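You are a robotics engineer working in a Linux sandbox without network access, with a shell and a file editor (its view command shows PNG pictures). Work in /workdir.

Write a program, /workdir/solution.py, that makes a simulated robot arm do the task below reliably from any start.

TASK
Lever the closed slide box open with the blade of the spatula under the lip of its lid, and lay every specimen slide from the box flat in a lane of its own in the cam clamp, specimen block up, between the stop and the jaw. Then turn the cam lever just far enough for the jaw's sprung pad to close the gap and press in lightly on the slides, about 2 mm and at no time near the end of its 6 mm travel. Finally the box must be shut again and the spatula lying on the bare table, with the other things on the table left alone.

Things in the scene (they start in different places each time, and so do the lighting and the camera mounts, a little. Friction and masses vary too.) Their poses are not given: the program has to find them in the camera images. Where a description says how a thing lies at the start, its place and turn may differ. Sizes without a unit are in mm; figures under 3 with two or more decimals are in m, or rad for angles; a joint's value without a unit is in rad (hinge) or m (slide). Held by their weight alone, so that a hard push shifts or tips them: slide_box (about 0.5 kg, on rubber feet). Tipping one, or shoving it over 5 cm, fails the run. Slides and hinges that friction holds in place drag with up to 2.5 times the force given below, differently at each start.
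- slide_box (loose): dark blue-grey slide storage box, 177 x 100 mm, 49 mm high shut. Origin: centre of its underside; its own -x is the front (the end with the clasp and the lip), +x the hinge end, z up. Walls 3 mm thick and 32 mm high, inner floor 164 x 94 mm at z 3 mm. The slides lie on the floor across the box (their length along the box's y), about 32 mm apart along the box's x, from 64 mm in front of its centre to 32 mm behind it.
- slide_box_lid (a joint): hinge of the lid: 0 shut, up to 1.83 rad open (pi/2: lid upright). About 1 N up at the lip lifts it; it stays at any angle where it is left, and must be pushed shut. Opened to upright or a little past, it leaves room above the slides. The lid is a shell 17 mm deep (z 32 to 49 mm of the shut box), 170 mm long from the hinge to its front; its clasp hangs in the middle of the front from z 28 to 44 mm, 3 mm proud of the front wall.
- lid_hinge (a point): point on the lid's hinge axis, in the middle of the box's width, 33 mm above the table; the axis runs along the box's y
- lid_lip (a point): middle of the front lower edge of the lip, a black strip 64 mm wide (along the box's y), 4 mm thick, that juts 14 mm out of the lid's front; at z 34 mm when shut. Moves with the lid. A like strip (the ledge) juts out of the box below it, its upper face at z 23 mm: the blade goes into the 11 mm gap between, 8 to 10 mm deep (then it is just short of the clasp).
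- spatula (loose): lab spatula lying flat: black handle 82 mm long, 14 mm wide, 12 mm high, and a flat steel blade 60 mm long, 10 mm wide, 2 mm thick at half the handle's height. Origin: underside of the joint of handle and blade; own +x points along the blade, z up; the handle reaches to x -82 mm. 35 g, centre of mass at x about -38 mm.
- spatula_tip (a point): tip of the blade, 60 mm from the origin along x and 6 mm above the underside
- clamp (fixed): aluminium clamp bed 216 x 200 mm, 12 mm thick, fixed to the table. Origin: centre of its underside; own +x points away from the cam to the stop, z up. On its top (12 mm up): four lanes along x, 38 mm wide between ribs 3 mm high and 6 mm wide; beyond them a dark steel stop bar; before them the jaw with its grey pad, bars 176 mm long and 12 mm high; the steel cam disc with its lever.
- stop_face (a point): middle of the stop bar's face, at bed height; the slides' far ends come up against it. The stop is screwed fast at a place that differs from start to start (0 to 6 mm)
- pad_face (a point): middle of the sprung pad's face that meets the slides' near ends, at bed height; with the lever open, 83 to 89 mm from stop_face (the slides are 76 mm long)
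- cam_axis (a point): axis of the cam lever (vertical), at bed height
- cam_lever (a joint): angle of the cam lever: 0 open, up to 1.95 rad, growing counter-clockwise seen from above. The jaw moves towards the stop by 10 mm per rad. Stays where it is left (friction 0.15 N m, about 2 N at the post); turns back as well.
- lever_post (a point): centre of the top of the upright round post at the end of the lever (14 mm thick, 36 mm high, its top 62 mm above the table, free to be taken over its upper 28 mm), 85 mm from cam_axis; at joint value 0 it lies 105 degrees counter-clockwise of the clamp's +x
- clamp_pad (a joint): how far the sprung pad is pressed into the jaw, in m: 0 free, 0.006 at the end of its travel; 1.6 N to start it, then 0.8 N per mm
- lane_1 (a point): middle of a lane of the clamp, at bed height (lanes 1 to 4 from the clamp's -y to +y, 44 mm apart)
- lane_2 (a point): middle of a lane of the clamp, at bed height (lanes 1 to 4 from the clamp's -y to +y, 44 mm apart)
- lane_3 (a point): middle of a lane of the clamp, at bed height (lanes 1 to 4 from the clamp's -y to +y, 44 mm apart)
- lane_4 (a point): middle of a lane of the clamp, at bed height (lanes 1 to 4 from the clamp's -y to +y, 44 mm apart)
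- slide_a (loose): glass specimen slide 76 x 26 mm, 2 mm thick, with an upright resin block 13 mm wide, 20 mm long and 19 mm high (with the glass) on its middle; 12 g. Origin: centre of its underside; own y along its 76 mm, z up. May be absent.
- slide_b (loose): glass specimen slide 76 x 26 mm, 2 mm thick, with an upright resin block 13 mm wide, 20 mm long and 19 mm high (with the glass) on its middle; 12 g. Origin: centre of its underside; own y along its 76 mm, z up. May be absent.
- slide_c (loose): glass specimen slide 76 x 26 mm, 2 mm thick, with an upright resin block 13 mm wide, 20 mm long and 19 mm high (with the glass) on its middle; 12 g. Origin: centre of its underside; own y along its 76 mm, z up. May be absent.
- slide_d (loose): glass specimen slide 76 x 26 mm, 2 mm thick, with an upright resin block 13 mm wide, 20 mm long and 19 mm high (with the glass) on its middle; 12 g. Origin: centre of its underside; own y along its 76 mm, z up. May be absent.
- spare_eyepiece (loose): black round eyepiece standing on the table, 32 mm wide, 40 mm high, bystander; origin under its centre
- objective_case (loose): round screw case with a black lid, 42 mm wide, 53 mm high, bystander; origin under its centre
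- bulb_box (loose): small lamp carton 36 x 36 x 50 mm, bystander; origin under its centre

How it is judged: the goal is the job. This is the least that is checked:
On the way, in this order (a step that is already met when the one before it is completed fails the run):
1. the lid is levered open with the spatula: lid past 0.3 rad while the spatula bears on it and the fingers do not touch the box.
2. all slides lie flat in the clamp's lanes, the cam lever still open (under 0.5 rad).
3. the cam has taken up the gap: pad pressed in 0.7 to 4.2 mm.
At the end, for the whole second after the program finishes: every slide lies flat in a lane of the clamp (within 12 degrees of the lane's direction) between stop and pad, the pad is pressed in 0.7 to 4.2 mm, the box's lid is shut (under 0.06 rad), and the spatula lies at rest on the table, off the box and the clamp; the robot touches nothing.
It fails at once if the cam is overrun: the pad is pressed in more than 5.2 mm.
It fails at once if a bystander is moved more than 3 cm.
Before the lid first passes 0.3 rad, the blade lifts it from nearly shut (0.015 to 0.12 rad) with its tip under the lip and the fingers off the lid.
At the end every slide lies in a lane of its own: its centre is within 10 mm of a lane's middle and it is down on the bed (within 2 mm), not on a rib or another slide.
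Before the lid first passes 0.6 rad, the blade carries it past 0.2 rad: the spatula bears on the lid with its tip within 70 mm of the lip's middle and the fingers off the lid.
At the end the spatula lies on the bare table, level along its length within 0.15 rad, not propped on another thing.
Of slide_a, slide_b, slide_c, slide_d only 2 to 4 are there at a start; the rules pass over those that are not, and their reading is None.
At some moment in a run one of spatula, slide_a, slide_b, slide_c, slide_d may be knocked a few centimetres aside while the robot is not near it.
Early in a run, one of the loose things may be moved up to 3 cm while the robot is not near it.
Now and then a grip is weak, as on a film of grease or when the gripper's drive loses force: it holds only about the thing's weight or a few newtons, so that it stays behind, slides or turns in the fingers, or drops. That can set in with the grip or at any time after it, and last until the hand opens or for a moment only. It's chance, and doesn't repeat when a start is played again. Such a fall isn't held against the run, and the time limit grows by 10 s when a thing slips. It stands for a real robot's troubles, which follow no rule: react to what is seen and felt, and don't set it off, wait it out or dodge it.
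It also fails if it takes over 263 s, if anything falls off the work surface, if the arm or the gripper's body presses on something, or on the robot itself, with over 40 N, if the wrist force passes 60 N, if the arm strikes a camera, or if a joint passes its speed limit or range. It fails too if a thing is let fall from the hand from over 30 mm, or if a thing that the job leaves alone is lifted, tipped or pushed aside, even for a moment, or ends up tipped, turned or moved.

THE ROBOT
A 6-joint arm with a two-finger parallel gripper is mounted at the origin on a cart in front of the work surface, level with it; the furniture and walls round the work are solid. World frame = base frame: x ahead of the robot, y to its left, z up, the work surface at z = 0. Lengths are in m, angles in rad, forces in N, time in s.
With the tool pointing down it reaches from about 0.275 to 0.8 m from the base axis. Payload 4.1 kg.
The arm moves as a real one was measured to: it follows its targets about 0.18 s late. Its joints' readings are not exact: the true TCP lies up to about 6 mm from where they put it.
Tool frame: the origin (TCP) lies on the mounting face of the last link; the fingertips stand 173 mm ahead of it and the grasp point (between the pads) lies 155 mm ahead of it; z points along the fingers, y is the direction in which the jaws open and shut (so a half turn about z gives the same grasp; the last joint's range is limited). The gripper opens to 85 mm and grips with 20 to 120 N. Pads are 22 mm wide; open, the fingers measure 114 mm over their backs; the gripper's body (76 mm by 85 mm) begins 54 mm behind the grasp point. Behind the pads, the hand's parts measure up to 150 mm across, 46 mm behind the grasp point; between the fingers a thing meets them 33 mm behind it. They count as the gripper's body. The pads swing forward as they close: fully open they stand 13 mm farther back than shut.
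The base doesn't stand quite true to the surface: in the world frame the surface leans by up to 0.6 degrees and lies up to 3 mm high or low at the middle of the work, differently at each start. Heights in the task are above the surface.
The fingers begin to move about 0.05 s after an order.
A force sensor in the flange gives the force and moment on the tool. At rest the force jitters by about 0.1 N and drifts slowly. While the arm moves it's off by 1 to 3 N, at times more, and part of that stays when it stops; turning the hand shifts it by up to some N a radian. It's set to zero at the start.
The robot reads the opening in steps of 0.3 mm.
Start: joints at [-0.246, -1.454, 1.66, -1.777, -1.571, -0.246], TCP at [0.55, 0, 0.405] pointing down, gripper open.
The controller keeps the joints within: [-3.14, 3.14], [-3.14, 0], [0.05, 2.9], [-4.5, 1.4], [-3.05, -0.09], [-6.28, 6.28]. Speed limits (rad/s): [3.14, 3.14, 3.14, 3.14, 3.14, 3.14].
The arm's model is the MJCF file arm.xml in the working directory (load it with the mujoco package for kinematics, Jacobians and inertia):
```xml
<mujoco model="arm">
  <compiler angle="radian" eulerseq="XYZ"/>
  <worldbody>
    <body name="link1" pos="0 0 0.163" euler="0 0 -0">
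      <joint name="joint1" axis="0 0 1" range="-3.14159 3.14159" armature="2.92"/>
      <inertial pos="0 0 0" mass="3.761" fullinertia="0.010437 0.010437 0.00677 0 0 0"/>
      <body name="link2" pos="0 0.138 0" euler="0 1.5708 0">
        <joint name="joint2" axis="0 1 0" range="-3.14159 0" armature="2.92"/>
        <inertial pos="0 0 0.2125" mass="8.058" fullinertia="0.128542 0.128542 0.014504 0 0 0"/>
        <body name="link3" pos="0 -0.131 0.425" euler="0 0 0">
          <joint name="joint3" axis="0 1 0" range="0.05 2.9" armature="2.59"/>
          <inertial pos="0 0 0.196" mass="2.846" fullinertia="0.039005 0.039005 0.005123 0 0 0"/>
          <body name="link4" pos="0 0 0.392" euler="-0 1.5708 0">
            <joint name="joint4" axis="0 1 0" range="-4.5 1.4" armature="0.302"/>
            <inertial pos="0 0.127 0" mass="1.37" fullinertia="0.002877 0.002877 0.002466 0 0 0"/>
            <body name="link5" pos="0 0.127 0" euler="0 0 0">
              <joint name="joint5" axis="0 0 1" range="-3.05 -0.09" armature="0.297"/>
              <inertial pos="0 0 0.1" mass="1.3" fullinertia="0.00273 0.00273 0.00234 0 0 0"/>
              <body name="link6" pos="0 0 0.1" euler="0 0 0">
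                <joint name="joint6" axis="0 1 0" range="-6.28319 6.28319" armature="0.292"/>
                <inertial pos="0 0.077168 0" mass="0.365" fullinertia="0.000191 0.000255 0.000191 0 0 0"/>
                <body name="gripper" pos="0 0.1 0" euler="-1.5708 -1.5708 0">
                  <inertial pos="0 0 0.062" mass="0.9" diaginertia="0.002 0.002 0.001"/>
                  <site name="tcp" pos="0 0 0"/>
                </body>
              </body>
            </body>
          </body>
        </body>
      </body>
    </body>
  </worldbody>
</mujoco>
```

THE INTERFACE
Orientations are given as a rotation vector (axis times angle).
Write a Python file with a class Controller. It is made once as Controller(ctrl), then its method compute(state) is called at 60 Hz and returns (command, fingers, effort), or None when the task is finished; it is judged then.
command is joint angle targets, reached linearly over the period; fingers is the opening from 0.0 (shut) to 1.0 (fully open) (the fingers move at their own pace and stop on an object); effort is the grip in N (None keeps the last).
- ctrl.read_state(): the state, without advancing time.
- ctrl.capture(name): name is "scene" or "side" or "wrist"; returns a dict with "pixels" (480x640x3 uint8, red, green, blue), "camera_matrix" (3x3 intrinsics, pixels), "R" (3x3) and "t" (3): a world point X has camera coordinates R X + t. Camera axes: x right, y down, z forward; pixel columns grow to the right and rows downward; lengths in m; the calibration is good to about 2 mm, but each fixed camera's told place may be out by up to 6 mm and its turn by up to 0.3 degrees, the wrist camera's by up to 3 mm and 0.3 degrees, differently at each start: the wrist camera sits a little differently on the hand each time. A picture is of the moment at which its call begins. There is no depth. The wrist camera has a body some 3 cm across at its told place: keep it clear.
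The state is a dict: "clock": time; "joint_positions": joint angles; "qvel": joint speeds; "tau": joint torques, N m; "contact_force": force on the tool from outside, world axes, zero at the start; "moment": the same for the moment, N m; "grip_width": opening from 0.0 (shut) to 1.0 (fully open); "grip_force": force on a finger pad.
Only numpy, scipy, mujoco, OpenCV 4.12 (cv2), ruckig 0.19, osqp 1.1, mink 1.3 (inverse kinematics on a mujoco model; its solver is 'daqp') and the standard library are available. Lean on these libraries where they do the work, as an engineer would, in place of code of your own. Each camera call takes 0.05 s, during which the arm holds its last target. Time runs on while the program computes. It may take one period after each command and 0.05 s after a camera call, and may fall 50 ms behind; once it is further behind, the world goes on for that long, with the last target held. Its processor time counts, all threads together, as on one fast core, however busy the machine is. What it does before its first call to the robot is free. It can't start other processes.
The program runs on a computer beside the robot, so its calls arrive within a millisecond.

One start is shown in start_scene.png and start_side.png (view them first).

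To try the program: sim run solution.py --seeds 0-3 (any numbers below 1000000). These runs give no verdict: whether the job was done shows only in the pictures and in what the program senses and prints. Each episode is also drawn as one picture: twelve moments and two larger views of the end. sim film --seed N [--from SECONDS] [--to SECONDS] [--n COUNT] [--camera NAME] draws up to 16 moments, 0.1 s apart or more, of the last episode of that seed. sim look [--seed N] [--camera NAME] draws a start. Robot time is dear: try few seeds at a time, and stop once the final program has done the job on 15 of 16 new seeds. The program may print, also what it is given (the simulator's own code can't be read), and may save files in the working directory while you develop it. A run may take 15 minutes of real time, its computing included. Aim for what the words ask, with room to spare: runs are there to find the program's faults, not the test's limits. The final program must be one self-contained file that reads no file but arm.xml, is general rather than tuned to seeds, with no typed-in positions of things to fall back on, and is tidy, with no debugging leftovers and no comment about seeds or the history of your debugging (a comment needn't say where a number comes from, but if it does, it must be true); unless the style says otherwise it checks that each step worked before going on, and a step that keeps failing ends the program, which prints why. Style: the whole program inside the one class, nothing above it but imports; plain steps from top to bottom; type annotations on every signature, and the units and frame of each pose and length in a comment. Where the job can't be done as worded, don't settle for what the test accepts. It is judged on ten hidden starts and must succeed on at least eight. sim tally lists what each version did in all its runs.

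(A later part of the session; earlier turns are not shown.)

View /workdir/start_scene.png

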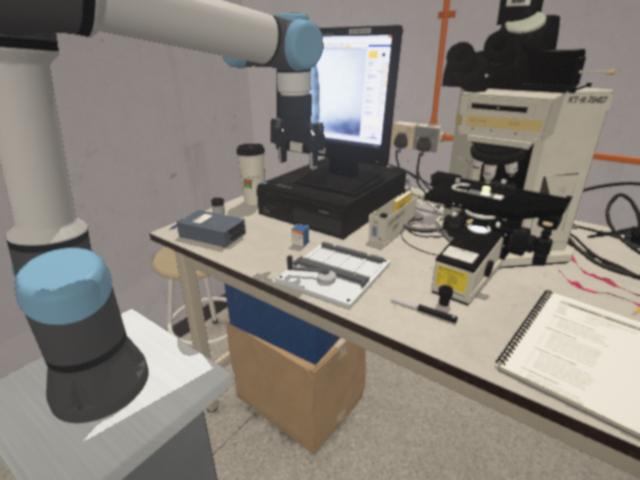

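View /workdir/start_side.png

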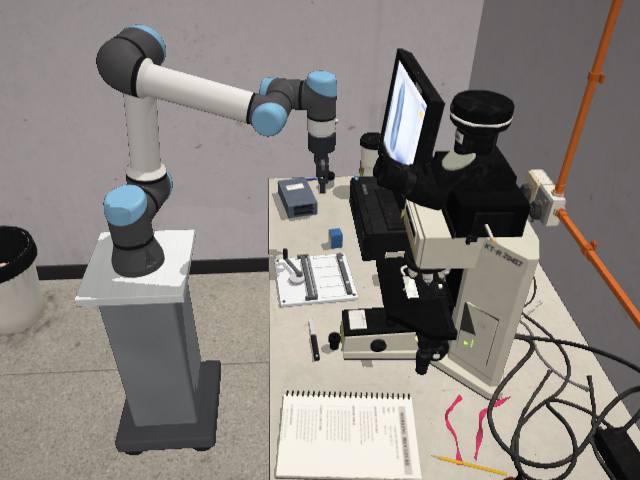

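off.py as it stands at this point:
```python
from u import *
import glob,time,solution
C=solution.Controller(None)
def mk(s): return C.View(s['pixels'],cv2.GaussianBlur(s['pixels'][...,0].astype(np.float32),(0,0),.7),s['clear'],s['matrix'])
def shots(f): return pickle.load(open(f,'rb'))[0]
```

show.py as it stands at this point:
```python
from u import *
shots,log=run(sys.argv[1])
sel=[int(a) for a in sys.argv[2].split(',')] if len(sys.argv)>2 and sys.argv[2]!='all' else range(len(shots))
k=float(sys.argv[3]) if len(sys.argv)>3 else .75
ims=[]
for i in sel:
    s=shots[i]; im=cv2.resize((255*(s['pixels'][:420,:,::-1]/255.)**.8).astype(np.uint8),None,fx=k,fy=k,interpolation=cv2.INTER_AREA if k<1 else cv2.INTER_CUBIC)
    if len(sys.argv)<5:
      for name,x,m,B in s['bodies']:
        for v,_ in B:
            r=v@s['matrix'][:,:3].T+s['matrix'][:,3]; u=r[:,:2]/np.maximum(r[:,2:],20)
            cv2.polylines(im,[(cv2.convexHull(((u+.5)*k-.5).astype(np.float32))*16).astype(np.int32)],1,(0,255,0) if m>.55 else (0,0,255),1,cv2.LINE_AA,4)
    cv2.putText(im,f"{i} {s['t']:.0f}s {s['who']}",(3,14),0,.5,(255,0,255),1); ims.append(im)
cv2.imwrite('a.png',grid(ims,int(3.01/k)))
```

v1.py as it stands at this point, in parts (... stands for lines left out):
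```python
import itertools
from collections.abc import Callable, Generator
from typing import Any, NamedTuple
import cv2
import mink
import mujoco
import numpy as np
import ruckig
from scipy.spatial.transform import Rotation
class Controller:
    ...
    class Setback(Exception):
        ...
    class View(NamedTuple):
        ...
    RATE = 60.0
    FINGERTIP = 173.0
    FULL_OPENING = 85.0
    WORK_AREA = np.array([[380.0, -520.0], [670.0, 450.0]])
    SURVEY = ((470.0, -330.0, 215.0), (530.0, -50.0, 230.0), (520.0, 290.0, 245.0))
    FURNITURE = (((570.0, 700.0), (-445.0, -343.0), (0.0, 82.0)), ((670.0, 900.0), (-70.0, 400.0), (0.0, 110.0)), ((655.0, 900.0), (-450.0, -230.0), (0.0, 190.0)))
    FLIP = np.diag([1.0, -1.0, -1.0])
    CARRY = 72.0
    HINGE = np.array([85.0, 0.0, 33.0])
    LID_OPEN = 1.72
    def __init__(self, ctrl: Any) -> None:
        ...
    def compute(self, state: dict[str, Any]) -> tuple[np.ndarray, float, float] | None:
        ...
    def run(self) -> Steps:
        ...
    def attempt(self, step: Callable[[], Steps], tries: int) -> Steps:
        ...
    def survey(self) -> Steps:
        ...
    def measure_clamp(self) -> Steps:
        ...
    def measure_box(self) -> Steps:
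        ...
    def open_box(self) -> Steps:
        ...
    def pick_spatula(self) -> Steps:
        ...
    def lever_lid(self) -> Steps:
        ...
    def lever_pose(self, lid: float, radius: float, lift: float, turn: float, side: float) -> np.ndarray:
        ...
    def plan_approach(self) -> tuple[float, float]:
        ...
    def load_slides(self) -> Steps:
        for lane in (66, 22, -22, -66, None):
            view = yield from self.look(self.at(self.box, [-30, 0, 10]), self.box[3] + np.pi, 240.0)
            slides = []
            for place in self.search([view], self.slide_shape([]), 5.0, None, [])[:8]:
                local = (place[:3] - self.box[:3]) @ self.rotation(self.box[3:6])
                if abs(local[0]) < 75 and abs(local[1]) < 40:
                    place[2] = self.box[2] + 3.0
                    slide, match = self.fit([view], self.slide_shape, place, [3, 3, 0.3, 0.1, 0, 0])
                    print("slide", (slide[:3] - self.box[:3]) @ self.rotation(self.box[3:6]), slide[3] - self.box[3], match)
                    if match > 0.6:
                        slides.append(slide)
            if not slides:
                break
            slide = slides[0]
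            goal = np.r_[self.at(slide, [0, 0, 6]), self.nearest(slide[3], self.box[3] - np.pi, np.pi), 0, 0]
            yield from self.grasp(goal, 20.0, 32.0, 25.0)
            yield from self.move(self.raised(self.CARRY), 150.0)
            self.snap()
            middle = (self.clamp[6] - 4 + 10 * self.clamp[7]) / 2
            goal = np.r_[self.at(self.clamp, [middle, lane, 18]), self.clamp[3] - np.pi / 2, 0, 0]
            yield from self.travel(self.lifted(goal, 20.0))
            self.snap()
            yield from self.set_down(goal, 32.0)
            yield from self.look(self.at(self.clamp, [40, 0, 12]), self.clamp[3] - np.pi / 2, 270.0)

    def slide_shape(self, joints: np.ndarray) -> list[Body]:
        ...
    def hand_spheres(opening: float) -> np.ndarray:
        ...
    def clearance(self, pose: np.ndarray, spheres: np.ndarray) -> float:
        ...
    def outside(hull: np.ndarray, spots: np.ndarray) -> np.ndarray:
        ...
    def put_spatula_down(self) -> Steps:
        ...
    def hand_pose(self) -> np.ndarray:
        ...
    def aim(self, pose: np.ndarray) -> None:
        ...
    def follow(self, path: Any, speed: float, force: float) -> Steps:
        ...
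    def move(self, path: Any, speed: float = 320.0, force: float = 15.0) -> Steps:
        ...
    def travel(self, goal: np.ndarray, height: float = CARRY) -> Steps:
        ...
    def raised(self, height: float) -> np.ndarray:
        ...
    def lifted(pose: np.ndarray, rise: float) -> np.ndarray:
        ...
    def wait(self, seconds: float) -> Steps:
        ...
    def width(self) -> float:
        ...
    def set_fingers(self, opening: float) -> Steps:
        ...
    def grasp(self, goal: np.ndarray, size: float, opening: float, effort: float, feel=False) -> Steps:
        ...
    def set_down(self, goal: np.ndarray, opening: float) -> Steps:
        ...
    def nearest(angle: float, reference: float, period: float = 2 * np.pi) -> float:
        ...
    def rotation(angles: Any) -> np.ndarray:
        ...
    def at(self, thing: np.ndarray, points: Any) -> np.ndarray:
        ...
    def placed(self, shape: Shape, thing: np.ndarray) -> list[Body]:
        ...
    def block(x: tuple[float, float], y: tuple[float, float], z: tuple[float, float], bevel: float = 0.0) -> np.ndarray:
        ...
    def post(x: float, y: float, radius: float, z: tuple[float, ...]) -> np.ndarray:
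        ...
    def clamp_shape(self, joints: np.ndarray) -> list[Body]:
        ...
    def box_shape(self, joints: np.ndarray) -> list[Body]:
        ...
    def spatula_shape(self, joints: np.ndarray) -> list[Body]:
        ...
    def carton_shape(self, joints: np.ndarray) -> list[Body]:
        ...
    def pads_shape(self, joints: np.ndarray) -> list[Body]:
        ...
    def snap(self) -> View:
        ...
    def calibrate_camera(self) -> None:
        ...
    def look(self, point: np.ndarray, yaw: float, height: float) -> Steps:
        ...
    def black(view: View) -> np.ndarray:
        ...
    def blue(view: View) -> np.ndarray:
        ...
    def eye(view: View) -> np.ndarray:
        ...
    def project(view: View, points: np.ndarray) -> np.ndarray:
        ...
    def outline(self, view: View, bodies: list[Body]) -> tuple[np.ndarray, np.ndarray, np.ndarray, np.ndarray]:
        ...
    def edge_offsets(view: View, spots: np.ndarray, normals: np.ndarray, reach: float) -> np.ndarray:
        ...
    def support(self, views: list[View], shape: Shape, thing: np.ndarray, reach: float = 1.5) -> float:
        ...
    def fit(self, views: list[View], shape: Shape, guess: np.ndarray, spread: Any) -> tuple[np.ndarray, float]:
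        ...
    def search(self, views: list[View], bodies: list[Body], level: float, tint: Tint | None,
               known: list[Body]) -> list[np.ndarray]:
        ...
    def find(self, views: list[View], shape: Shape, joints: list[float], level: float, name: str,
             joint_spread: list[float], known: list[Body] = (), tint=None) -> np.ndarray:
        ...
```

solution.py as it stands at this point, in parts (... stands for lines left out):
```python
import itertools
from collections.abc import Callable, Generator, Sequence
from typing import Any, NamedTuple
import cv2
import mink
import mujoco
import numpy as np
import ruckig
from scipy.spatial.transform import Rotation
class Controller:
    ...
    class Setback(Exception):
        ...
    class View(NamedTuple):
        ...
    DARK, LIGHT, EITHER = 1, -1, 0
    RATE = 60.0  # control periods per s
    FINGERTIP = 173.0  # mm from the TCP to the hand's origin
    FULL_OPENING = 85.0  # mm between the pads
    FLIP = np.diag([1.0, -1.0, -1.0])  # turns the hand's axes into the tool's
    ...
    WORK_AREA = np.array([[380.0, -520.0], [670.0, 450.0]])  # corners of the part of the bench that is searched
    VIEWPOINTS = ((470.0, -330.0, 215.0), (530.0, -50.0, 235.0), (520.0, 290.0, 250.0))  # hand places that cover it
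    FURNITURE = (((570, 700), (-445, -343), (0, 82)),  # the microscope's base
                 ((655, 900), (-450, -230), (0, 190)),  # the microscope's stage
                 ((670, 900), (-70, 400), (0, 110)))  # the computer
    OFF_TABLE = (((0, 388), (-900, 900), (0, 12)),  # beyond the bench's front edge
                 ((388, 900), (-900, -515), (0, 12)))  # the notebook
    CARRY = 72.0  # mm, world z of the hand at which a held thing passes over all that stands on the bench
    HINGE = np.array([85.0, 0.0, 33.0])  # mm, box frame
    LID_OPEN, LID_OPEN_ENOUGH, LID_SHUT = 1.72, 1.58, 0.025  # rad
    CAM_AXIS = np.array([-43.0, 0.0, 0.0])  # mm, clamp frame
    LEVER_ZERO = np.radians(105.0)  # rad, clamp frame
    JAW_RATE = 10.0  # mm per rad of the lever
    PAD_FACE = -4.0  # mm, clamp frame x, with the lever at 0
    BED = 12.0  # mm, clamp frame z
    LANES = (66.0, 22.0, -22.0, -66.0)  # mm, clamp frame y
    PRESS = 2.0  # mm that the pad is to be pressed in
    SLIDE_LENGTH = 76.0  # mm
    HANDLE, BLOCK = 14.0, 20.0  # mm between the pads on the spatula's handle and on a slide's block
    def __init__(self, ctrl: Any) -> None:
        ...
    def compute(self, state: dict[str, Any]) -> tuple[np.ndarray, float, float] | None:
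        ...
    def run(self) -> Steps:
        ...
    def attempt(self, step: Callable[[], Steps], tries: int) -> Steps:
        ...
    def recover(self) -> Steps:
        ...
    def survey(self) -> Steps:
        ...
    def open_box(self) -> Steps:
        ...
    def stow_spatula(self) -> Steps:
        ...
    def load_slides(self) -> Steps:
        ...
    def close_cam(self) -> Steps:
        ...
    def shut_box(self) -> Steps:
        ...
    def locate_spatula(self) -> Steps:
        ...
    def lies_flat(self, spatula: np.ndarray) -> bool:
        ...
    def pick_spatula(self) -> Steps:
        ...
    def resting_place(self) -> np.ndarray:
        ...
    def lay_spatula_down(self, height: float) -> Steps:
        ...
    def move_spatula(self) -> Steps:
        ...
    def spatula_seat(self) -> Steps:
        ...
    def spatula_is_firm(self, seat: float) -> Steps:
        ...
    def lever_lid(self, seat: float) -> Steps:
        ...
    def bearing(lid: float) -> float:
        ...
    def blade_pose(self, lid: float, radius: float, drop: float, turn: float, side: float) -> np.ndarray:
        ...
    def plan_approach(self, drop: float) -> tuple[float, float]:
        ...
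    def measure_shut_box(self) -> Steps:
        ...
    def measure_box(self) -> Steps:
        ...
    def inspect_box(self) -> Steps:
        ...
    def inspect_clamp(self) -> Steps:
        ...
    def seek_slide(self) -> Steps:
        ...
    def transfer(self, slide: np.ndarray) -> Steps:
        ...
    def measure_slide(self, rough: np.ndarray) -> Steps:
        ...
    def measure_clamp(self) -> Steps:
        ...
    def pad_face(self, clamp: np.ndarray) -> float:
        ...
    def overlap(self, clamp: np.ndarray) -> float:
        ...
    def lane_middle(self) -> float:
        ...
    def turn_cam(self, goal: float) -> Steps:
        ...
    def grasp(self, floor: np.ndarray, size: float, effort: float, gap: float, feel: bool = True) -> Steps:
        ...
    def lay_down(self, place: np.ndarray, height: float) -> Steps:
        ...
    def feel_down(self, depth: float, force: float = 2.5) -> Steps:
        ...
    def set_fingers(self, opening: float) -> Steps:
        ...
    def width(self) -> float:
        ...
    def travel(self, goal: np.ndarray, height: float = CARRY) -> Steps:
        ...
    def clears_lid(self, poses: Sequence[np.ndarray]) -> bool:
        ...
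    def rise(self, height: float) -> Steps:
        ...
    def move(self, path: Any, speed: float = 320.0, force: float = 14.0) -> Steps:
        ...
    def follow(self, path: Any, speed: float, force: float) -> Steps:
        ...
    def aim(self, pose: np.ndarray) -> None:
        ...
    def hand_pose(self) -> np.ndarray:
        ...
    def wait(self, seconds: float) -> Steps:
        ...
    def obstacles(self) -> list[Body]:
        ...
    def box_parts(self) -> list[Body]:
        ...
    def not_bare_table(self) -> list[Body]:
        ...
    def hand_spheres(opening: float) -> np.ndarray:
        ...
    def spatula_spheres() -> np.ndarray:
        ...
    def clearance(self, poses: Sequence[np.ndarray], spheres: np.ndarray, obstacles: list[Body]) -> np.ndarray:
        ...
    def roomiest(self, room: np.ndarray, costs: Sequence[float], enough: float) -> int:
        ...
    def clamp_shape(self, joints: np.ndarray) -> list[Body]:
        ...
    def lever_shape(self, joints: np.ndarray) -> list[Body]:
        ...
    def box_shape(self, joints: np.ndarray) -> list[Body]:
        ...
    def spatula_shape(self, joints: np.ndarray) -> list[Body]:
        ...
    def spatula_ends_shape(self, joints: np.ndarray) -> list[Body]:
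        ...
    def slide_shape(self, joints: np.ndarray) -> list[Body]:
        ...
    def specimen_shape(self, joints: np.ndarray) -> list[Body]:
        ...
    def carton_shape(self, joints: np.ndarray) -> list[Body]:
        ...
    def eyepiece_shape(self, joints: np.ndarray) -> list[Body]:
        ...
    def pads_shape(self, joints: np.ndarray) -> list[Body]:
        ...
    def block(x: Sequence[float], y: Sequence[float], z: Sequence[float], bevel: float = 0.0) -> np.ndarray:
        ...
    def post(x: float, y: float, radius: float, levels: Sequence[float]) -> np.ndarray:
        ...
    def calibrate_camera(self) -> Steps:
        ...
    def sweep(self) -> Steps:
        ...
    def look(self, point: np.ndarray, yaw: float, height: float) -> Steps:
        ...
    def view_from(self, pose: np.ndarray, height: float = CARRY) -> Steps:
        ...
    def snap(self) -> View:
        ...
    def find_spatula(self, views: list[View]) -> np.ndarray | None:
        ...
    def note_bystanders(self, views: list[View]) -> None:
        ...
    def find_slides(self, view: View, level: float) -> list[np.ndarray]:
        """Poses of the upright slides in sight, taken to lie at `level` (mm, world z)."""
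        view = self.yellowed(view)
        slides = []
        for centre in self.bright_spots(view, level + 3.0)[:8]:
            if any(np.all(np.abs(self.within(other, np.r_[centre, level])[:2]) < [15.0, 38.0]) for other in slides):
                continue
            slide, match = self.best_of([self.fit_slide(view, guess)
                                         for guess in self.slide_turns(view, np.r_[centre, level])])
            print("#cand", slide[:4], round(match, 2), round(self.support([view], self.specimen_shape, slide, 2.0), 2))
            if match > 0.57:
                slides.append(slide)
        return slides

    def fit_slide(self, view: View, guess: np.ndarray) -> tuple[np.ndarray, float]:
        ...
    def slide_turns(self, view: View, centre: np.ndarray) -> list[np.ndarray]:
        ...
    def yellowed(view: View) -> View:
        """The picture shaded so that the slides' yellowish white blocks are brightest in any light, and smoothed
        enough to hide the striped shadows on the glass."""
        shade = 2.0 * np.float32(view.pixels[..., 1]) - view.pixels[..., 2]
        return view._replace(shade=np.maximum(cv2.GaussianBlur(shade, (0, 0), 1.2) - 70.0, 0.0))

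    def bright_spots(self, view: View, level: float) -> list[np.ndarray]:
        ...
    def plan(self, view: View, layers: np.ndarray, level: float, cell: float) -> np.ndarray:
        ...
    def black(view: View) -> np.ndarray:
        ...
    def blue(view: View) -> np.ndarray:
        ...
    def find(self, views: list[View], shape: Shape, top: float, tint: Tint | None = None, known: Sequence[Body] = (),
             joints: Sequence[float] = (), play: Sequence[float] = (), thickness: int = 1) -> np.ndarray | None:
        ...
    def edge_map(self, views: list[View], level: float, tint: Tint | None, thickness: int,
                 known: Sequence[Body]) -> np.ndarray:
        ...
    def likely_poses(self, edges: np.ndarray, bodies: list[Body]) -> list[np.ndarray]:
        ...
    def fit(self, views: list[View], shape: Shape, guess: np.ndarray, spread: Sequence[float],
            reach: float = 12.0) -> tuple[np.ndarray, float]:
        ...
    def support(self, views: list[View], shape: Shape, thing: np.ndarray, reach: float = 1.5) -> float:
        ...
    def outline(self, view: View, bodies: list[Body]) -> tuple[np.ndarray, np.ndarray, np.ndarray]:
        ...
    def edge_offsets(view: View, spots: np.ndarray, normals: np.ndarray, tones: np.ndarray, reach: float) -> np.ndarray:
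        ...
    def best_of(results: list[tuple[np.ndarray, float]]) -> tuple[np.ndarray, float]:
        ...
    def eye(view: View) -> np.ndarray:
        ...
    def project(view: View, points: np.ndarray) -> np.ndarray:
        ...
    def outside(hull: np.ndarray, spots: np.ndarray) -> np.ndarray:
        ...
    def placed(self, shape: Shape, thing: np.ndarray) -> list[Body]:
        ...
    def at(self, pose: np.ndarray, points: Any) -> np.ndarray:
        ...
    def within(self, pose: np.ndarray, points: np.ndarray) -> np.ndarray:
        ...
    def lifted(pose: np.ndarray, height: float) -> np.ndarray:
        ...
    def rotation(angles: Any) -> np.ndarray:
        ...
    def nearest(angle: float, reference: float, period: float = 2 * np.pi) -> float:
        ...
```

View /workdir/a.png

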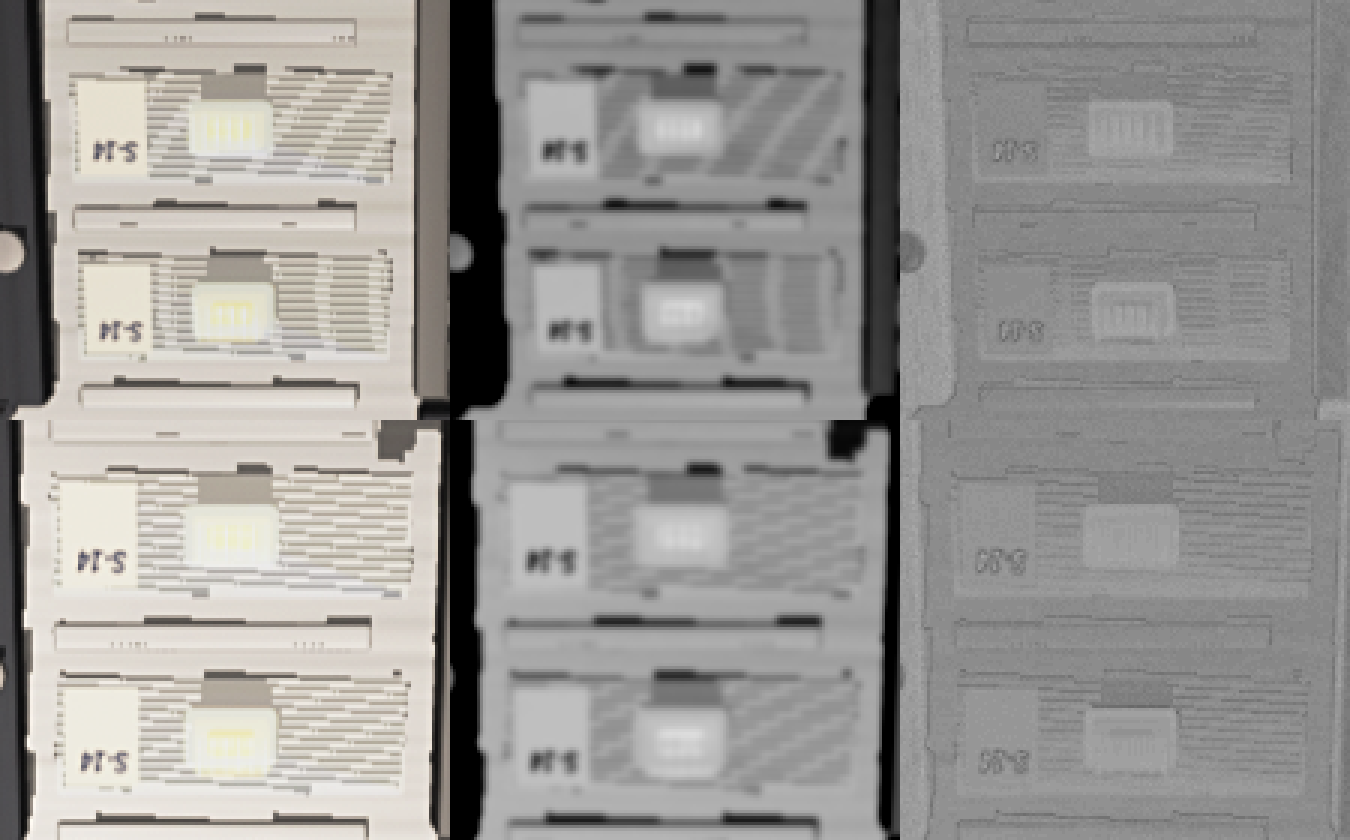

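```bash
cd /workdir && cp runs/35893.run runs/B35893.run && cp runs/35971.run runs/B35971.run && cat > ev2.py <<'E'
from off import *
import io,contextlib,re
from multiprocessing import Pool
D=[]
for f in sorted(glob.glob('runs/[ABC]*.run')):
    S,_=run(f[5:-4]); n=0
    for i,s in enumerate(S):
        if s['who']=='measure_box' and s['bodies']: bz=s['bodies'][-1][1][2]
        if s['who']=='measure_clamp': cz=[b for b in s['bodies'] if b[0]=='clamp_shape'][-1][1][2]+12
        if s['who'] in('measure_clamp','inspect_box','inspect_clamp') and i>5:
            n+=1
            if f[5]=='A' and n>7: break
            D.append((f[5:-4],i,s,bz+3 if s['who']=='inspect_box' else cz))
def variant(a,b,base,sig):
    def y(view):
        p=np.float32(view.pixels); sh=p[...,1]+a*(p[...,1]-p[...,2])+b*(p[...,1]-p[...,0])
        sh=cv2.GaussianBlur(sh,(0,0),sig)
        o=base if base>1 else base*np.percentile(sh[:318],99.8)
        return view._replace(shade=np.maximum(sh-o,0))
    return y
def go(p):
    C.yellowed=variant(*p); sc=[]
    for k,i,s,z in D:
        o=io.StringIO()
        with contextlib.redirect_stdout(o): C.find_slides(mk(s),z)
        sc+=[(float(a),k,i) for a,b in re.findall(r'\] ([\d.]+) ([\d.]+)',o.getvalue())]
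    v=np.array([s[0] for s in sc])
    return p,np.histogram(v,[0,.4,.45,.5,.55,.6,.65,.7,.75,1])[0],(v>.57).sum(),[s for s in sc if .5<s[0]<.66]
if __name__=='__main__':
    print(len(D))
    for r in Pool(4).imap(go,eval(sys.argv[1])): print(*r)
E
nproc; time python ev2.py "[(1,0,70,1.2),(1,1,70,1.2),(1,2,70,1.2),(1,3,70,1.2),(1,0,.5,1.2),(1,2,.5,1.2),(.5,2,.5,1.2),(1,2,.4,1.0)]"
```

```text
4
71
(1, 0, 70, 1.2) [95 20  2  1  2  4 12 11 89] 117 [(0.65, 'A36328', 18), (0.56, 'B35971', 22), (0.65, 'B36328', 18), (0.51, 'B36328', 21), (0.58, 'B36328', 23), (0.64, 'B36328', 25), (0.64, 'B36328', 27), (0.62, 'B36328', 27), (0.64, 'B36328', 30)]
(1, 1, 70, 1.2) [83 21  1  0  2  2 14 12 91] 120 [(0.65, 'A36328', 18), (0.57, 'B35971', 22), (0.65, 'B36328', 18), (0.62, 'B36328', 21), (0.59, 'B36328', 21), (0.62, 'B36328', 23)]
(1, 2, 70, 1.2) [93 22  6  0  1  1 12 12 94] 119 [(0.57, 'B35971', 22), (0.61, 'B36328', 21), (0.65, 'B36328', 23)]
(1, 3, 70, 1.2) [69 19  6  0  0  0  7 18 95] 120 []
(1, 0, 0.5, 1.2) [ 96  12   0   0   0   2   8   9 102] 121 [(0.61, 'B35971', 22), (0.63, 'B36328', 21)]
(1, 2, 0.5, 1.2) [ 64   7   1   4   1   0   3  10 106] 120 [(0.53, 'A35971', 15), (0.53, 'A35971', 19), (0.54, 'B35971', 17), (0.51, 'B35971', 19), (0.58, 'B35971', 22)]
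(0.5, 2, 0.5, 1.2) [ 68   7   3   2   1   1   3   8 107] 119 [(0.54, 'A35971', 19), (0.62, 'A36328', 22), (0.55, 'B35971', 17), (0.54, 'B35971', 19)]
(1, 2, 0.4, 1.0) [ 91  10   6   0   1   0   2   5 113] 120 [(0.56, 'B35971', 22)]

real	0m45.984s
user	2m33.804s
sys	0m0.366s
```

```bash
cd /workdir && time python ev2.py "[(1,1,.4,1.0),(1,3,.4,1.0),(1,2,.45,1.0),(1,2,.35,1.0),(1,2,.4,.8),(1,1,.5,1.0),(1.5,2,.4,1.0),(1,3,.35,1.1)]"; python show.py B35971 22 1.5 x
```

View /workdir/a.png

```text
71
(1, 1, 0.4, 1.0) [ 97   7   9   0   1   0   4  10 106] 120 [(0.57, 'B35971', 22)]
(1, 3, 0.4, 1.0) [ 62  17   4   1   0   0   0   3 116] 119 [(0.54, 'A35971', 19)]
(1, 2, 0.45, 1.0) [ 77  12   4   3   1   0   0   6 114] 120 [(0.51, 'A35971', 19), (0.52, 'B35971', 17), (0.52, 'B35971', 19), (0.56, 'B35971', 22)]
(1, 2, 0.35, 1.0) [ 96  19   5   2   1   0   4   5 111] 120 [(0.53, 'A34942', 20), (0.56, 'B35971', 22)]
(1, 2, 0.4, 0.8) [ 91  14   9   1   1   0   0   2 118] 120 [(0.57, 'B35971', 22)]
(1, 1, 0.5, 1.0) [ 98   4   1   0   1   1   0   8 111] 121 [(0.6, 'B35971', 22), (0.59, 'B36328', 20)]
(1.5, 2, 0.4, 1.0) [ 86  12   3   1   0   0   1   9 111] 121 [(0.52, 'A35532', 16), (0.65, 'B35971', 22)]
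(1, 3, 0.35, 1.1) [ 63  17   5   2   0   0   3   9 108] 120 []

real	0m44.197s
user	2m32.610s
sys	0m0.371s
```

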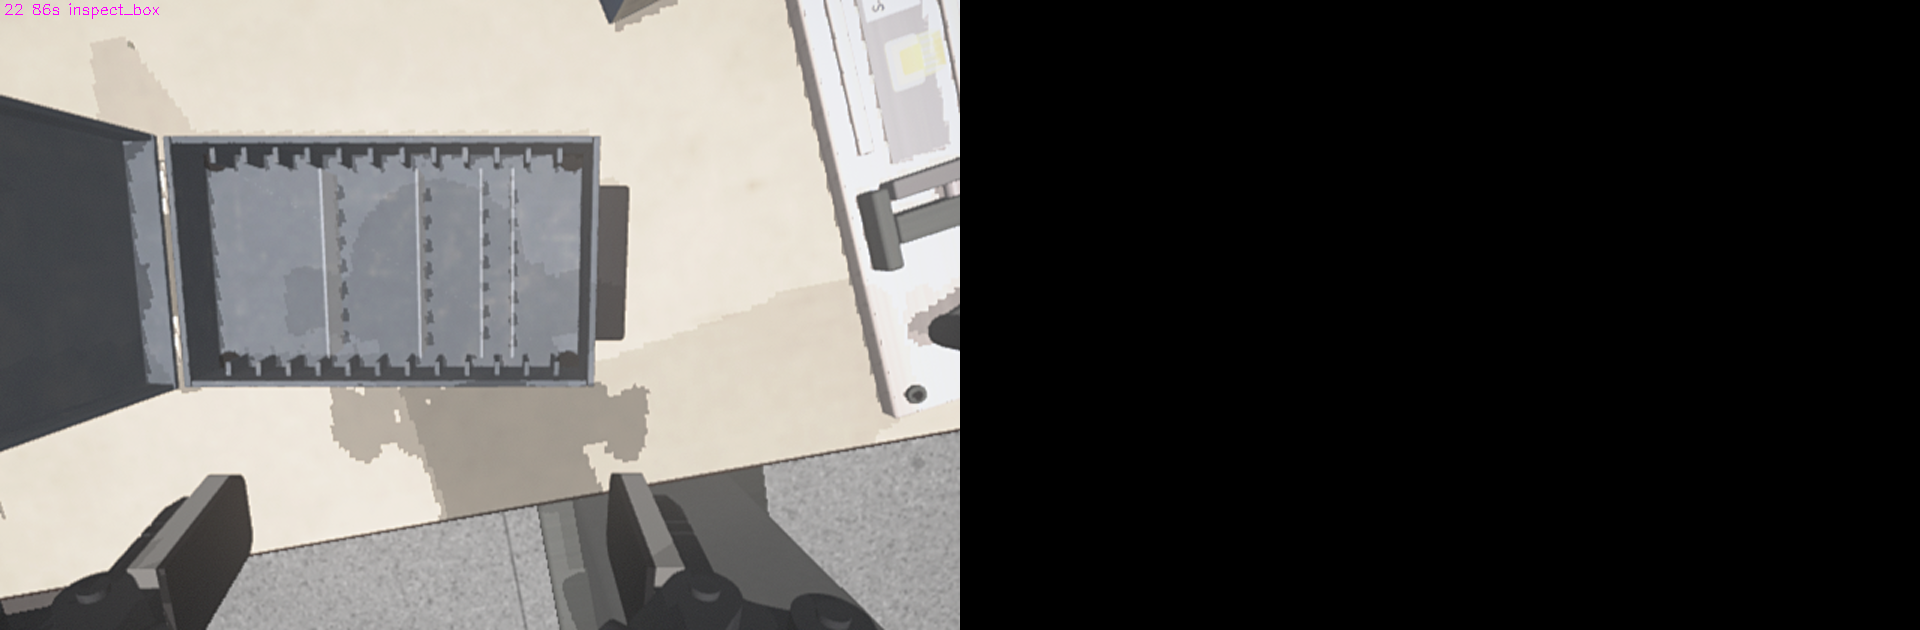

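```bash
cd /workdir && python - <<'E'
s=open('solution.py').read()
def rep(a,b):
    global s
    assert s.count(a)==1,(s.count(a),a)
    s=s.replace(a,b)
rep('''        shade = 2.0 * np.float32(view.pixels[..., 1]) - view.pixels[..., 2]
        return view._replace(shade=np.maximum(cv2.GaussianBlur(shade, (0, 0), 1.2) - 70.0, 0.0))
''','''        shade = cv2.GaussianBlur(np.float32(view.pixels) @ np.float32([-2, 4, -1]), (0, 0), 0.85)
        return view._replace(shade=np.maximum(shade - 0.4 * float(np.percentile(shade[:318], 99.8)), 0.0))
''')
rep("match > 0.57","match > 0.6")
open('solution.py','w').write(s)
E
cat > f.sh <<'E'
grep -v -E "#find|# (carton|eye)|#cand|#spots|#seat|#camera" $1 | cut -c1-150
E
cat solution.py devtail.py > dev.py; time sim run dev.py --seeds 6,13,15,30 > o.txt 2>&1; sh f.sh o.txt
```

```text
seed 6: ran (151.17 s, 8.1 s of it while the program computed)
  peaks (forces smoothed over 0.04 s; joint_speed as a share of its limit): {'wrist_N': 10.13, 'joint_speed': 0.6}
  printed:
    key 34918
    #clamp [538.498 -64.421   3.705   0.107  -0.      0.003  84.105   0.088   0.018] 0.9632486325165102 0.9205176758223822 -11.226703876456114
    #spatula [ 511.523 -322.575    1.189    1.731    0.01     0.   ] 0.9606703826039219
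    #pick -38.0 -0.19999999999999998 9.634609265339733
    #touch 1.4733224190324252
    #shut box [553.683 259.444   3.744   1.575  -0.009   0.005   0.   ] 0.9472781781209683
    #approach (np.float64(-0.6981317007977318), 10.0) 19.0221668120434
    26 s, the grip on the spatula has given way
    #laid -1.8142820440425158
    #box [553.31  259.98    3.956   1.573  -0.01    0.005  -0.002] 0.9567398450796738
    36 s, open_box: the lid came up to 0.00 rad only
    #spatula [ 493.327 -259.006    1.798    1.693    0.018    0.   ] 0.9508676035296253
    #pick -38.0 0.0 28.275312490565796
    #touch 0.938640479052248
    #shut box [553.663 259.416   3.787   1.574  -0.008   0.005   0.   ] 0.9605218175346235
    #approach (np.float64(-0.6981317007977318), 10.0) 19.078843045368473
    #laid 2.6118463354425447
    #box [553.271 260.326   3.717   1.572  -0.007   0.006   1.708] 0.8045424223812658
    #in box [[29.4, -3.9, 2.8], [-2.9, 5.3, 3.0], [-32.2, -5.0, 3.2]]
    #slide [558.292 228.142   6.717   1.555   0.      0.   ] 0.0 12.125440947462558
    #laid -0.7651741248510433
    #clamp [538.432 -64.389   3.485   0.107  -0.001   0.004  84.167   0.087  -0.028] 0.9633016935870323 0.9215569140941441 -11.293102178714918
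    #on clamp 0.1 -0.3 0.001
    #in box [[29.5, -3.8, 2.8], [-2.8, 5.4, 3.0]]
    #slide [547.891 257.519   6.717   1.603   0.      0.   ] 0.0 12.125440947462558
    #laid -0.6828898130012675
    #clamp [538.442 -64.391   3.521   0.107  -0.001   0.004  84.155   0.087  -0.008] 0.961859607734124 0.9164428661561631 -11.280149018810192
    #on clamp 0.1 -0.1 0.003
    #on clamp 0.3 0.1 0.004
    #in box [[29.5, -3.8, 2.8]]
    #slide [557.074 289.793   6.717   1.605   0.      0.   ] 0.0 10.400992561315718
    #laid -0.6786109134203144
    #clamp [538.439 -64.345   3.572   0.107  -0.      0.005  84.141   0.088   0.001] 0.9639248673989251 0.9184063124235541 -11.265885192032997
    #on clamp 0.1 -0.2 0.002
    #on clamp 0.3 0.0 0.003
    #on clamp 0.6 0.7 0.003
    #in box []
    #in box []
    #clamp [538.45  -64.442   3.551   0.107   0.      0.005  84.179   0.087   0.   ] 0.9641034036750791 0.9189651940507244 -11.305658657309763
    #on clamp 0.2 -0.2 0.003
    #on clamp 0.5 0.6 0.002
    #on clamp 0.3 0.1 0.001
    #clamp [538.433 -64.295   3.617   0.107  -0.001   0.005  84.143   1.417   1.936] 0.9598412577135335 0.8511351956961748 2.0284045638857577
    #on clamp -0.1 -0.3 0.002
    #on clamp -0.2 0.4 0.002
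    #on clamp -0.1 -0.2 0.009
    #box [553.298 259.994   3.887   1.573  -0.007   0.006  -0.004] 0.9077508703599525
    #spatula [ 471.311 -322.765    1.528    1.733    0.006    0.   ] 0.9588904787539966
    #clamp [538.44  -64.321   3.67    0.107  -0.001   0.005  84.124   1.417   1.988] 0.9571887348923527 0.8683679521491816 2.046422817617227
    #on clamp -0.1 -0.3 0.001
    #on clamp -0.1 0.5 0.003
    #on clamp -0.2 -0.0 0.005
    Done: 3 slides clamped, pad pressed in 2.0 mm, lid at 0.000 rad, spatula on the table
seed 13: ran (142.32 s, 8.12 s of it while the program computed)
  peaks (forces smoothed over 0.04 s; joint_speed as a share of its limit): {'wrist_N': 13.04, 'joint_speed': 0.61}
  printed:
    key 36256
    #clamp [ 527.614 -122.441    1.604    0.025    0.002    0.001   79.098    0.024   -0.03 ] 0.9284196129970644 0.899260686257843 -6.860884530357637
    #spatula [ 511.72  -314.392   -0.972    1.864   -0.005    0.   ] 0.9509951424167526
    #pick -38.0 -0.25 8.276930465006103
    #touch 1.5475291200292114
    19 s, open_box: it slipped out of the fingers
    #spatula [ 514.127 -313.502   -1.213    1.862   -0.007    0.   ] 0.9480417234974647
    #pick -38.0 -0.3 9.721585508328758
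    #touch 1.7989796487532086
    #shut box [564.247 239.276   1.852   1.402  -0.005   0.001   0.   ] 0.9685409524887503
    #approach (np.float64(0.0), 0.0) 15.18435319765521
    #laid 5.119674804728126
    #box [564.22  239.635   1.967   1.402  -0.004   0.002   1.714] 0.8680182637220852
    #in box [[31.9, -4.4, 2.9], [-1.8, -0.6, 3.0], [-30.6, 5.9, 3.1]]
    #slide [553.252 210.458   4.967   1.352   0.      0.   ] 0.0 12.535905376402212
    60 s, load_slides: it slipped out of the fingers
    #clamp [ 527.598 -122.398    1.732    0.025    0.003    0.002   79.086    0.024    0.011] 0.921803722092359 0.8898071004519089 -6.850114304865542
    #in box [[32.0, -4.4, 2.9], [-30.5, 6.0, 3.1], [-1.8, -0.6, 3.0]]
    #slide [553.137 210.569   4.967   1.351   0.      0.   ] 0.0 12.535905376402212
    #laid -0.6622459307301263
    #clamp [ 527.536 -122.361    1.659    0.025    0.003    0.001   79.094    0.023   -0.022] 0.9286287223597148 0.8909153050720195 -6.85907230124387
    #on clamp -0.6 -0.5 0.001
    #in box [[32.0, -4.4, 2.9], [-1.8, -0.6, 3.0]]
    #slide [564.497 237.76    4.967   1.394   0.      0.   ] 0.0 12.535905376402212
    #laid -0.6607192721064159
    #clamp [ 527.53  -122.346    1.674    0.025    0.004    0.001   79.115    0.024   -0.011] 0.9245348801609948 0.8880478258406752 -6.874607830225543
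    #on clamp -0.5 -0.6 0.002
    #on clamp -0.5 -0.1 0.002
    #in box [[32.0, -4.4, 2.9]]
    #slide [573.948 270.403   4.967   1.431   0.      0.   ] 0.0 7.991411144871847
    #laid -0.7617222490160493
    #clamp [ 527.524 -122.365    1.591    0.025    0.004    0.      79.139    0.024   -0.007] 0.9235172207143181 0.8920276357585002 -6.900412101421281
    #on clamp -0.5 -0.6 0.001
    #on clamp -0.5 -0.1 0.004
    #on clamp -0.3 0.5 0.005
    #in box []
    #in box []
    #clamp [ 527.559 -122.417    1.696    0.025    0.004    0.001   79.109    0.024   -0.006] 0.9251621607879781 0.8866849270329656 -6.869296568522628
    #on clamp -0.4 -0.5 0.0
    #on clamp -0.5 -0.1 0.005
    #on clamp -0.3 0.6 0.007
    #clamp [ 527.529 -122.361    1.603    0.025    0.004    0.002   79.16     0.919    1.96 ] 0.9496629252298244 0.9047524870478643 2.03273474178539
    #on clamp -0.1 -0.5 0.003
    #on clamp -0.1 -0.1 0.002
    #on clamp -0.1 0.4 0.007
    #box [564.218 239.354   2.113   1.402  -0.005   0.002  -0.002] 0.9598422543166704
    #spatula [ 474.84  -288.509    0.121    1.98     0.       0.   ] 0.9573252490817175
    #clamp [ 527.549 -122.341    1.64     0.025    0.004    0.002   79.118    0.919    1.98 ] 0.9470010567939473 0.9146555079638826 2.074657973264081
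    #on clamp -0.1 -0.5 0.003
    #on clamp -0.1 -0.1 0.006
    #on clamp -0.1 0.5 0.006
    Done: 3 slides clamped, pad pressed in 2.0 mm, lid at 0.000 rad, spatula on the table
seed 15: ran (177.35 s, 10.83 s of it while the program computed)
  peaks (forces smoothed over 0.04 s; joint_speed as a share of its limit): {'wrist_N': 16.9, 'joint_speed': 0.59}
  printed:
    key 36082
    #clamp [540.46  -46.592  -1.686   0.021  -0.008   0.012  83.378   0.16   -0.013] 0.9659588521656511 0.9046382896885431 -9.773113816514126
    #spatula [ 507.729 -354.53    -5.583    1.43     0.007    0.   ] 0.9546294021803287
    #pick -42.0 -0.1 7.968297614637663
    #touch 0.8761561932116573
    #shut box [574.544 268.697   0.537   1.395  -0.014   0.002   0.   ] 0.9644928125108522
    #approach (np.float64(-0.6108652381980153), 0.0) 14.608113162687232
    26 s, the grip on the spatula has given way
    #laid 5.853973599350423
    #box [573.929 269.249   0.592   1.394  -0.014   0.002  -0.005] 0.9648701359884391
    36 s, open_box: the lid came up to 0.00 rad only
    #spatula [ 477.831 -324.945   -5.584    1.429    0.005    0.   ] 0.9525343514179837
    #pick -38.0 0.0 28.16903569991075
    #touch 1.359644348922349
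    #shut box [574.552 268.69    0.565   1.394  -0.014   0.002   0.   ] 0.9633497833493054
    #approach (np.float64(-0.6108652381980153), 0.0) 14.590415585564074
    #laid 1.9907526100459156
    #box [573.917 269.595   0.525   1.394  -0.013   0.003   1.714] 0.8863314285908438
    #in box [[30.8, -4.1, 2.6], [-6.7, -5.2, 3.1], [-33.2, 4.8, 3.4], [-64.6, -5.2, 3.9]]
    #slide [567.687 205.04    3.525   1.373   0.      0.   ] 0.0 11.761466215806365
    #laid -0.6691743979330234
    #clamp [540.428 -46.42   -1.689   0.021  -0.009   0.013  83.366   0.161  -0.021] 0.9643612431394417 0.9104706720255864 -9.759595658438684
    #on clamp 0.4 0.3 0.011
    #in box [[31.0, -4.0, 2.6], [-6.6, -5.1, 3.1], [-33.0, 4.8, 3.4]]
    #slide [563.34  237.919   3.525   1.438   0.      0.   ] 0.0 11.761466215806365
    #laid -0.47346172019056354
    #clamp [540.429 -46.413  -1.671   0.021  -0.009   0.013  83.364   0.161  -0.001] 0.963277240738613 0.9126352119974309 -9.756541112021651
    #on clamp 0.4 0.5 0.004
    #on clamp 0.4 0.4 0.008
    #in box [[31.0, -4.0, 2.6], [-6.5, -5.1, 3.1]]
    #slide [577.806 262.274   3.525   1.438   0.      0.   ] 0.0 11.761466215806365
    109 s, load_slides: it slipped out of the fingers
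    #clamp [540.506 -46.554  -1.709   0.022  -0.009   0.012  83.36    0.16    0.005] 0.9651339098954927 0.9112452888804543 -9.75697813478665
    #on clamp 0.5 0.6 0.004
    #on clamp 0.5 0.3 0.007
    #in box [[31.0, -4.0, 2.6], [-6.5, -4.1, 3.1]]
    #slide [576.77  262.402   3.525   1.438   0.      0.   ] 0.0 11.761466215806365
    #laid -0.4590241354672031
    #clamp [540.425 -46.464  -1.695   0.021  -0.009   0.012  83.369   0.161  -0.006] 0.9642667883642009 0.9089035944681655 -9.762253826329243
    #on clamp 0.4 0.7 0.007
    #on clamp 0.4 1.0 0.002
    #on clamp 0.4 0.2 0.009
    #in box [[31.0, -4.0, 2.6]]
    #slide [583.337 299.374   3.525   1.428   0.      0.   ] 0.0 8.678075210149075
    #laid -0.5331443786322048
    #clamp [540.441 -46.445  -1.621   0.022  -0.009   0.013  83.339   0.16    0.007] 0.9640929591185592 0.9089655052445552 -9.73570438974616
    #on clamp 0.4 1.1 0.004
    #on clamp 0.5 0.6 0.004
    #on clamp 0.5 0.2 0.009
    #on clamp 0.5 1.8 0.021
    #in box []
    #in box []
    #clamp [540.432 -46.54   -1.702   0.021  -0.008   0.012  83.377   0.161   0.012] 0.9653719721545427 0.9112784486378315 -9.771813339004993
    #on clamp 0.4 0.6 0.005
    #on clamp 0.4 1.0 0.001
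    #on clamp 0.5 0.2 0.007
    #on clamp 0.5 1.8 0.021
    #clamp [540.45  -46.352  -1.553   0.021  -0.01    0.015  83.346   1.326   1.684] 0.9616781406985928 0.7527539231828897 1.9174638756968534
    #on clamp -0.0 0.7 0.001
    #on clamp -0.2 1.1 0.009
    #on clamp -0.3 1.7 0.023
    #on clamp 0.0 0.2 0.009
    #box [573.883 269.335   0.66    1.395  -0.013   0.003  -0.005] 0.9631757876118247
    #spatula [ 477.495 -324.509   -5.536    1.428    0.013    0.   ] 0.952322469222958
    #clamp [540.45  -46.343  -1.55    0.021  -0.01    0.013  83.328   1.327   1.751] 0.963494462141229 0.8937781775534486 1.945779524105916
    #on clamp -0.1 0.6 0.002
    #on clamp -0.2 1.1 0.005
    #on clamp 0.0 0.2 0.01
    #on clamp -0.3 1.8 0.021
    Done: 4 slides clamped, pad pressed in 1.8 mm, lid at 0.000 rad, spatula on the table
seed 30: ran (109.93 s, 6.13 s of it while the program computed)
  peaks (forces smoothed over 0.04 s; joint_speed as a share of its limit): {'wrist_N': 10.41, 'joint_speed': 0.6}
  printed:
    key 36904
    #clamp [ 523.493 -135.301    1.056    0.125   -0.015   -0.009   83.367    0.064   -0.029] 0.9561943120396303 0.9191183402982458 -10.72879100803474
    #spatula [ 527.722 -327.525    0.2      1.722    0.007    0.   ] 0.9540272223153232
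    #pick -30.0 -0.35 6.883637083158533
    #touch 0.7969892133409715
    #shut box [488.334 250.383  -1.393   1.597  -0.006  -0.005   0.   ] 0.9621992269903098
    #approach (np.float64(0.0), 0.0) 37.867579929046386
    #laid 4.5415938402222435
    #box [488.593 251.405  -1.501   1.6    -0.005  -0.008   1.709] 0.9306567866601012
    #in box [[-33.6, 1.2, 3.2], [31.2, 2.9, 2.9]]
    #slide [488.329 217.741   1.499   1.559   0.      0.   ] 0.0 12.159442115366055
    #laid -0.7940833784916883
    #clamp [ 523.456 -135.158    1.148    0.125   -0.014   -0.008   83.339    0.064   -0.008] 0.9595728596472877 0.9212891701213433 -10.70084816044551
    #on clamp 0.7 -1.7 0.009
    #in box [[31.3, 3.0, 2.9]]
    #slide [484.705 282.589   1.499   1.622   0.      0.   ] 0.0 8.63271448130547
    #laid -0.6504248345898844
    #clamp [ 523.447 -135.183    1.131    0.125   -0.013   -0.008   83.36     0.064   -0.011] 0.9579651670717372 0.9222005581034249 -10.72442755862340
    #on clamp 0.7 -1.7 0.008
    #on clamp 1.0 -0.9 0.0
    #in box []
    #in box []
    #clamp [ 523.469 -135.309    1.016    0.125   -0.014   -0.009   83.394    0.064   -0.02 ] 0.9533013534664079 0.9221514688949662 -10.75764723156839
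    #on clamp 0.8 -1.6 0.003
    #on clamp 1.0 -0.8 0.0
    #clamp [ 523.457 -135.176    1.083    0.125   -0.016   -0.008   83.393    1.348    1.836] 0.9434200077447721 0.851607307430433 2.0827468746518036
    #on clamp -0.2 -1.7 0.014
    #on clamp -0.2 -0.9 0.001
    #box [488.563 251.188  -1.389   1.598  -0.006  -0.008  -0.001] 0.9679854951379074
    #spatula [ 465.556 -368.376   -0.291    1.723    0.009    0.   ] 0.9548642390274059
    #clamp [ 523.449 -135.151    1.178    0.125   -0.015   -0.008   83.367    1.348    1.848] 0.9442342822830592 0.8910280492773686 2.1145249897152354
    #on clamp -0.2 -1.6 0.01
    #on clamp -0.2 -0.9 0.001
    Done: 2 slides clamped, pad pressed in 1.8 mm, lid at 0.000 rad, spatula on the table
seed 6 drawn, picture: /workdir/pics/film_38_6.png
seed 13 drawn, picture: /workdir/pics/film_38_13.png
seed 15 drawn, picture: /workdir/pics/film_38_15.png
seed 30 drawn, picture: /workdir/pics/film_38_30.png
4 run

real	4m37.354s
user	0m0.032s
sys	0m0.016s
```

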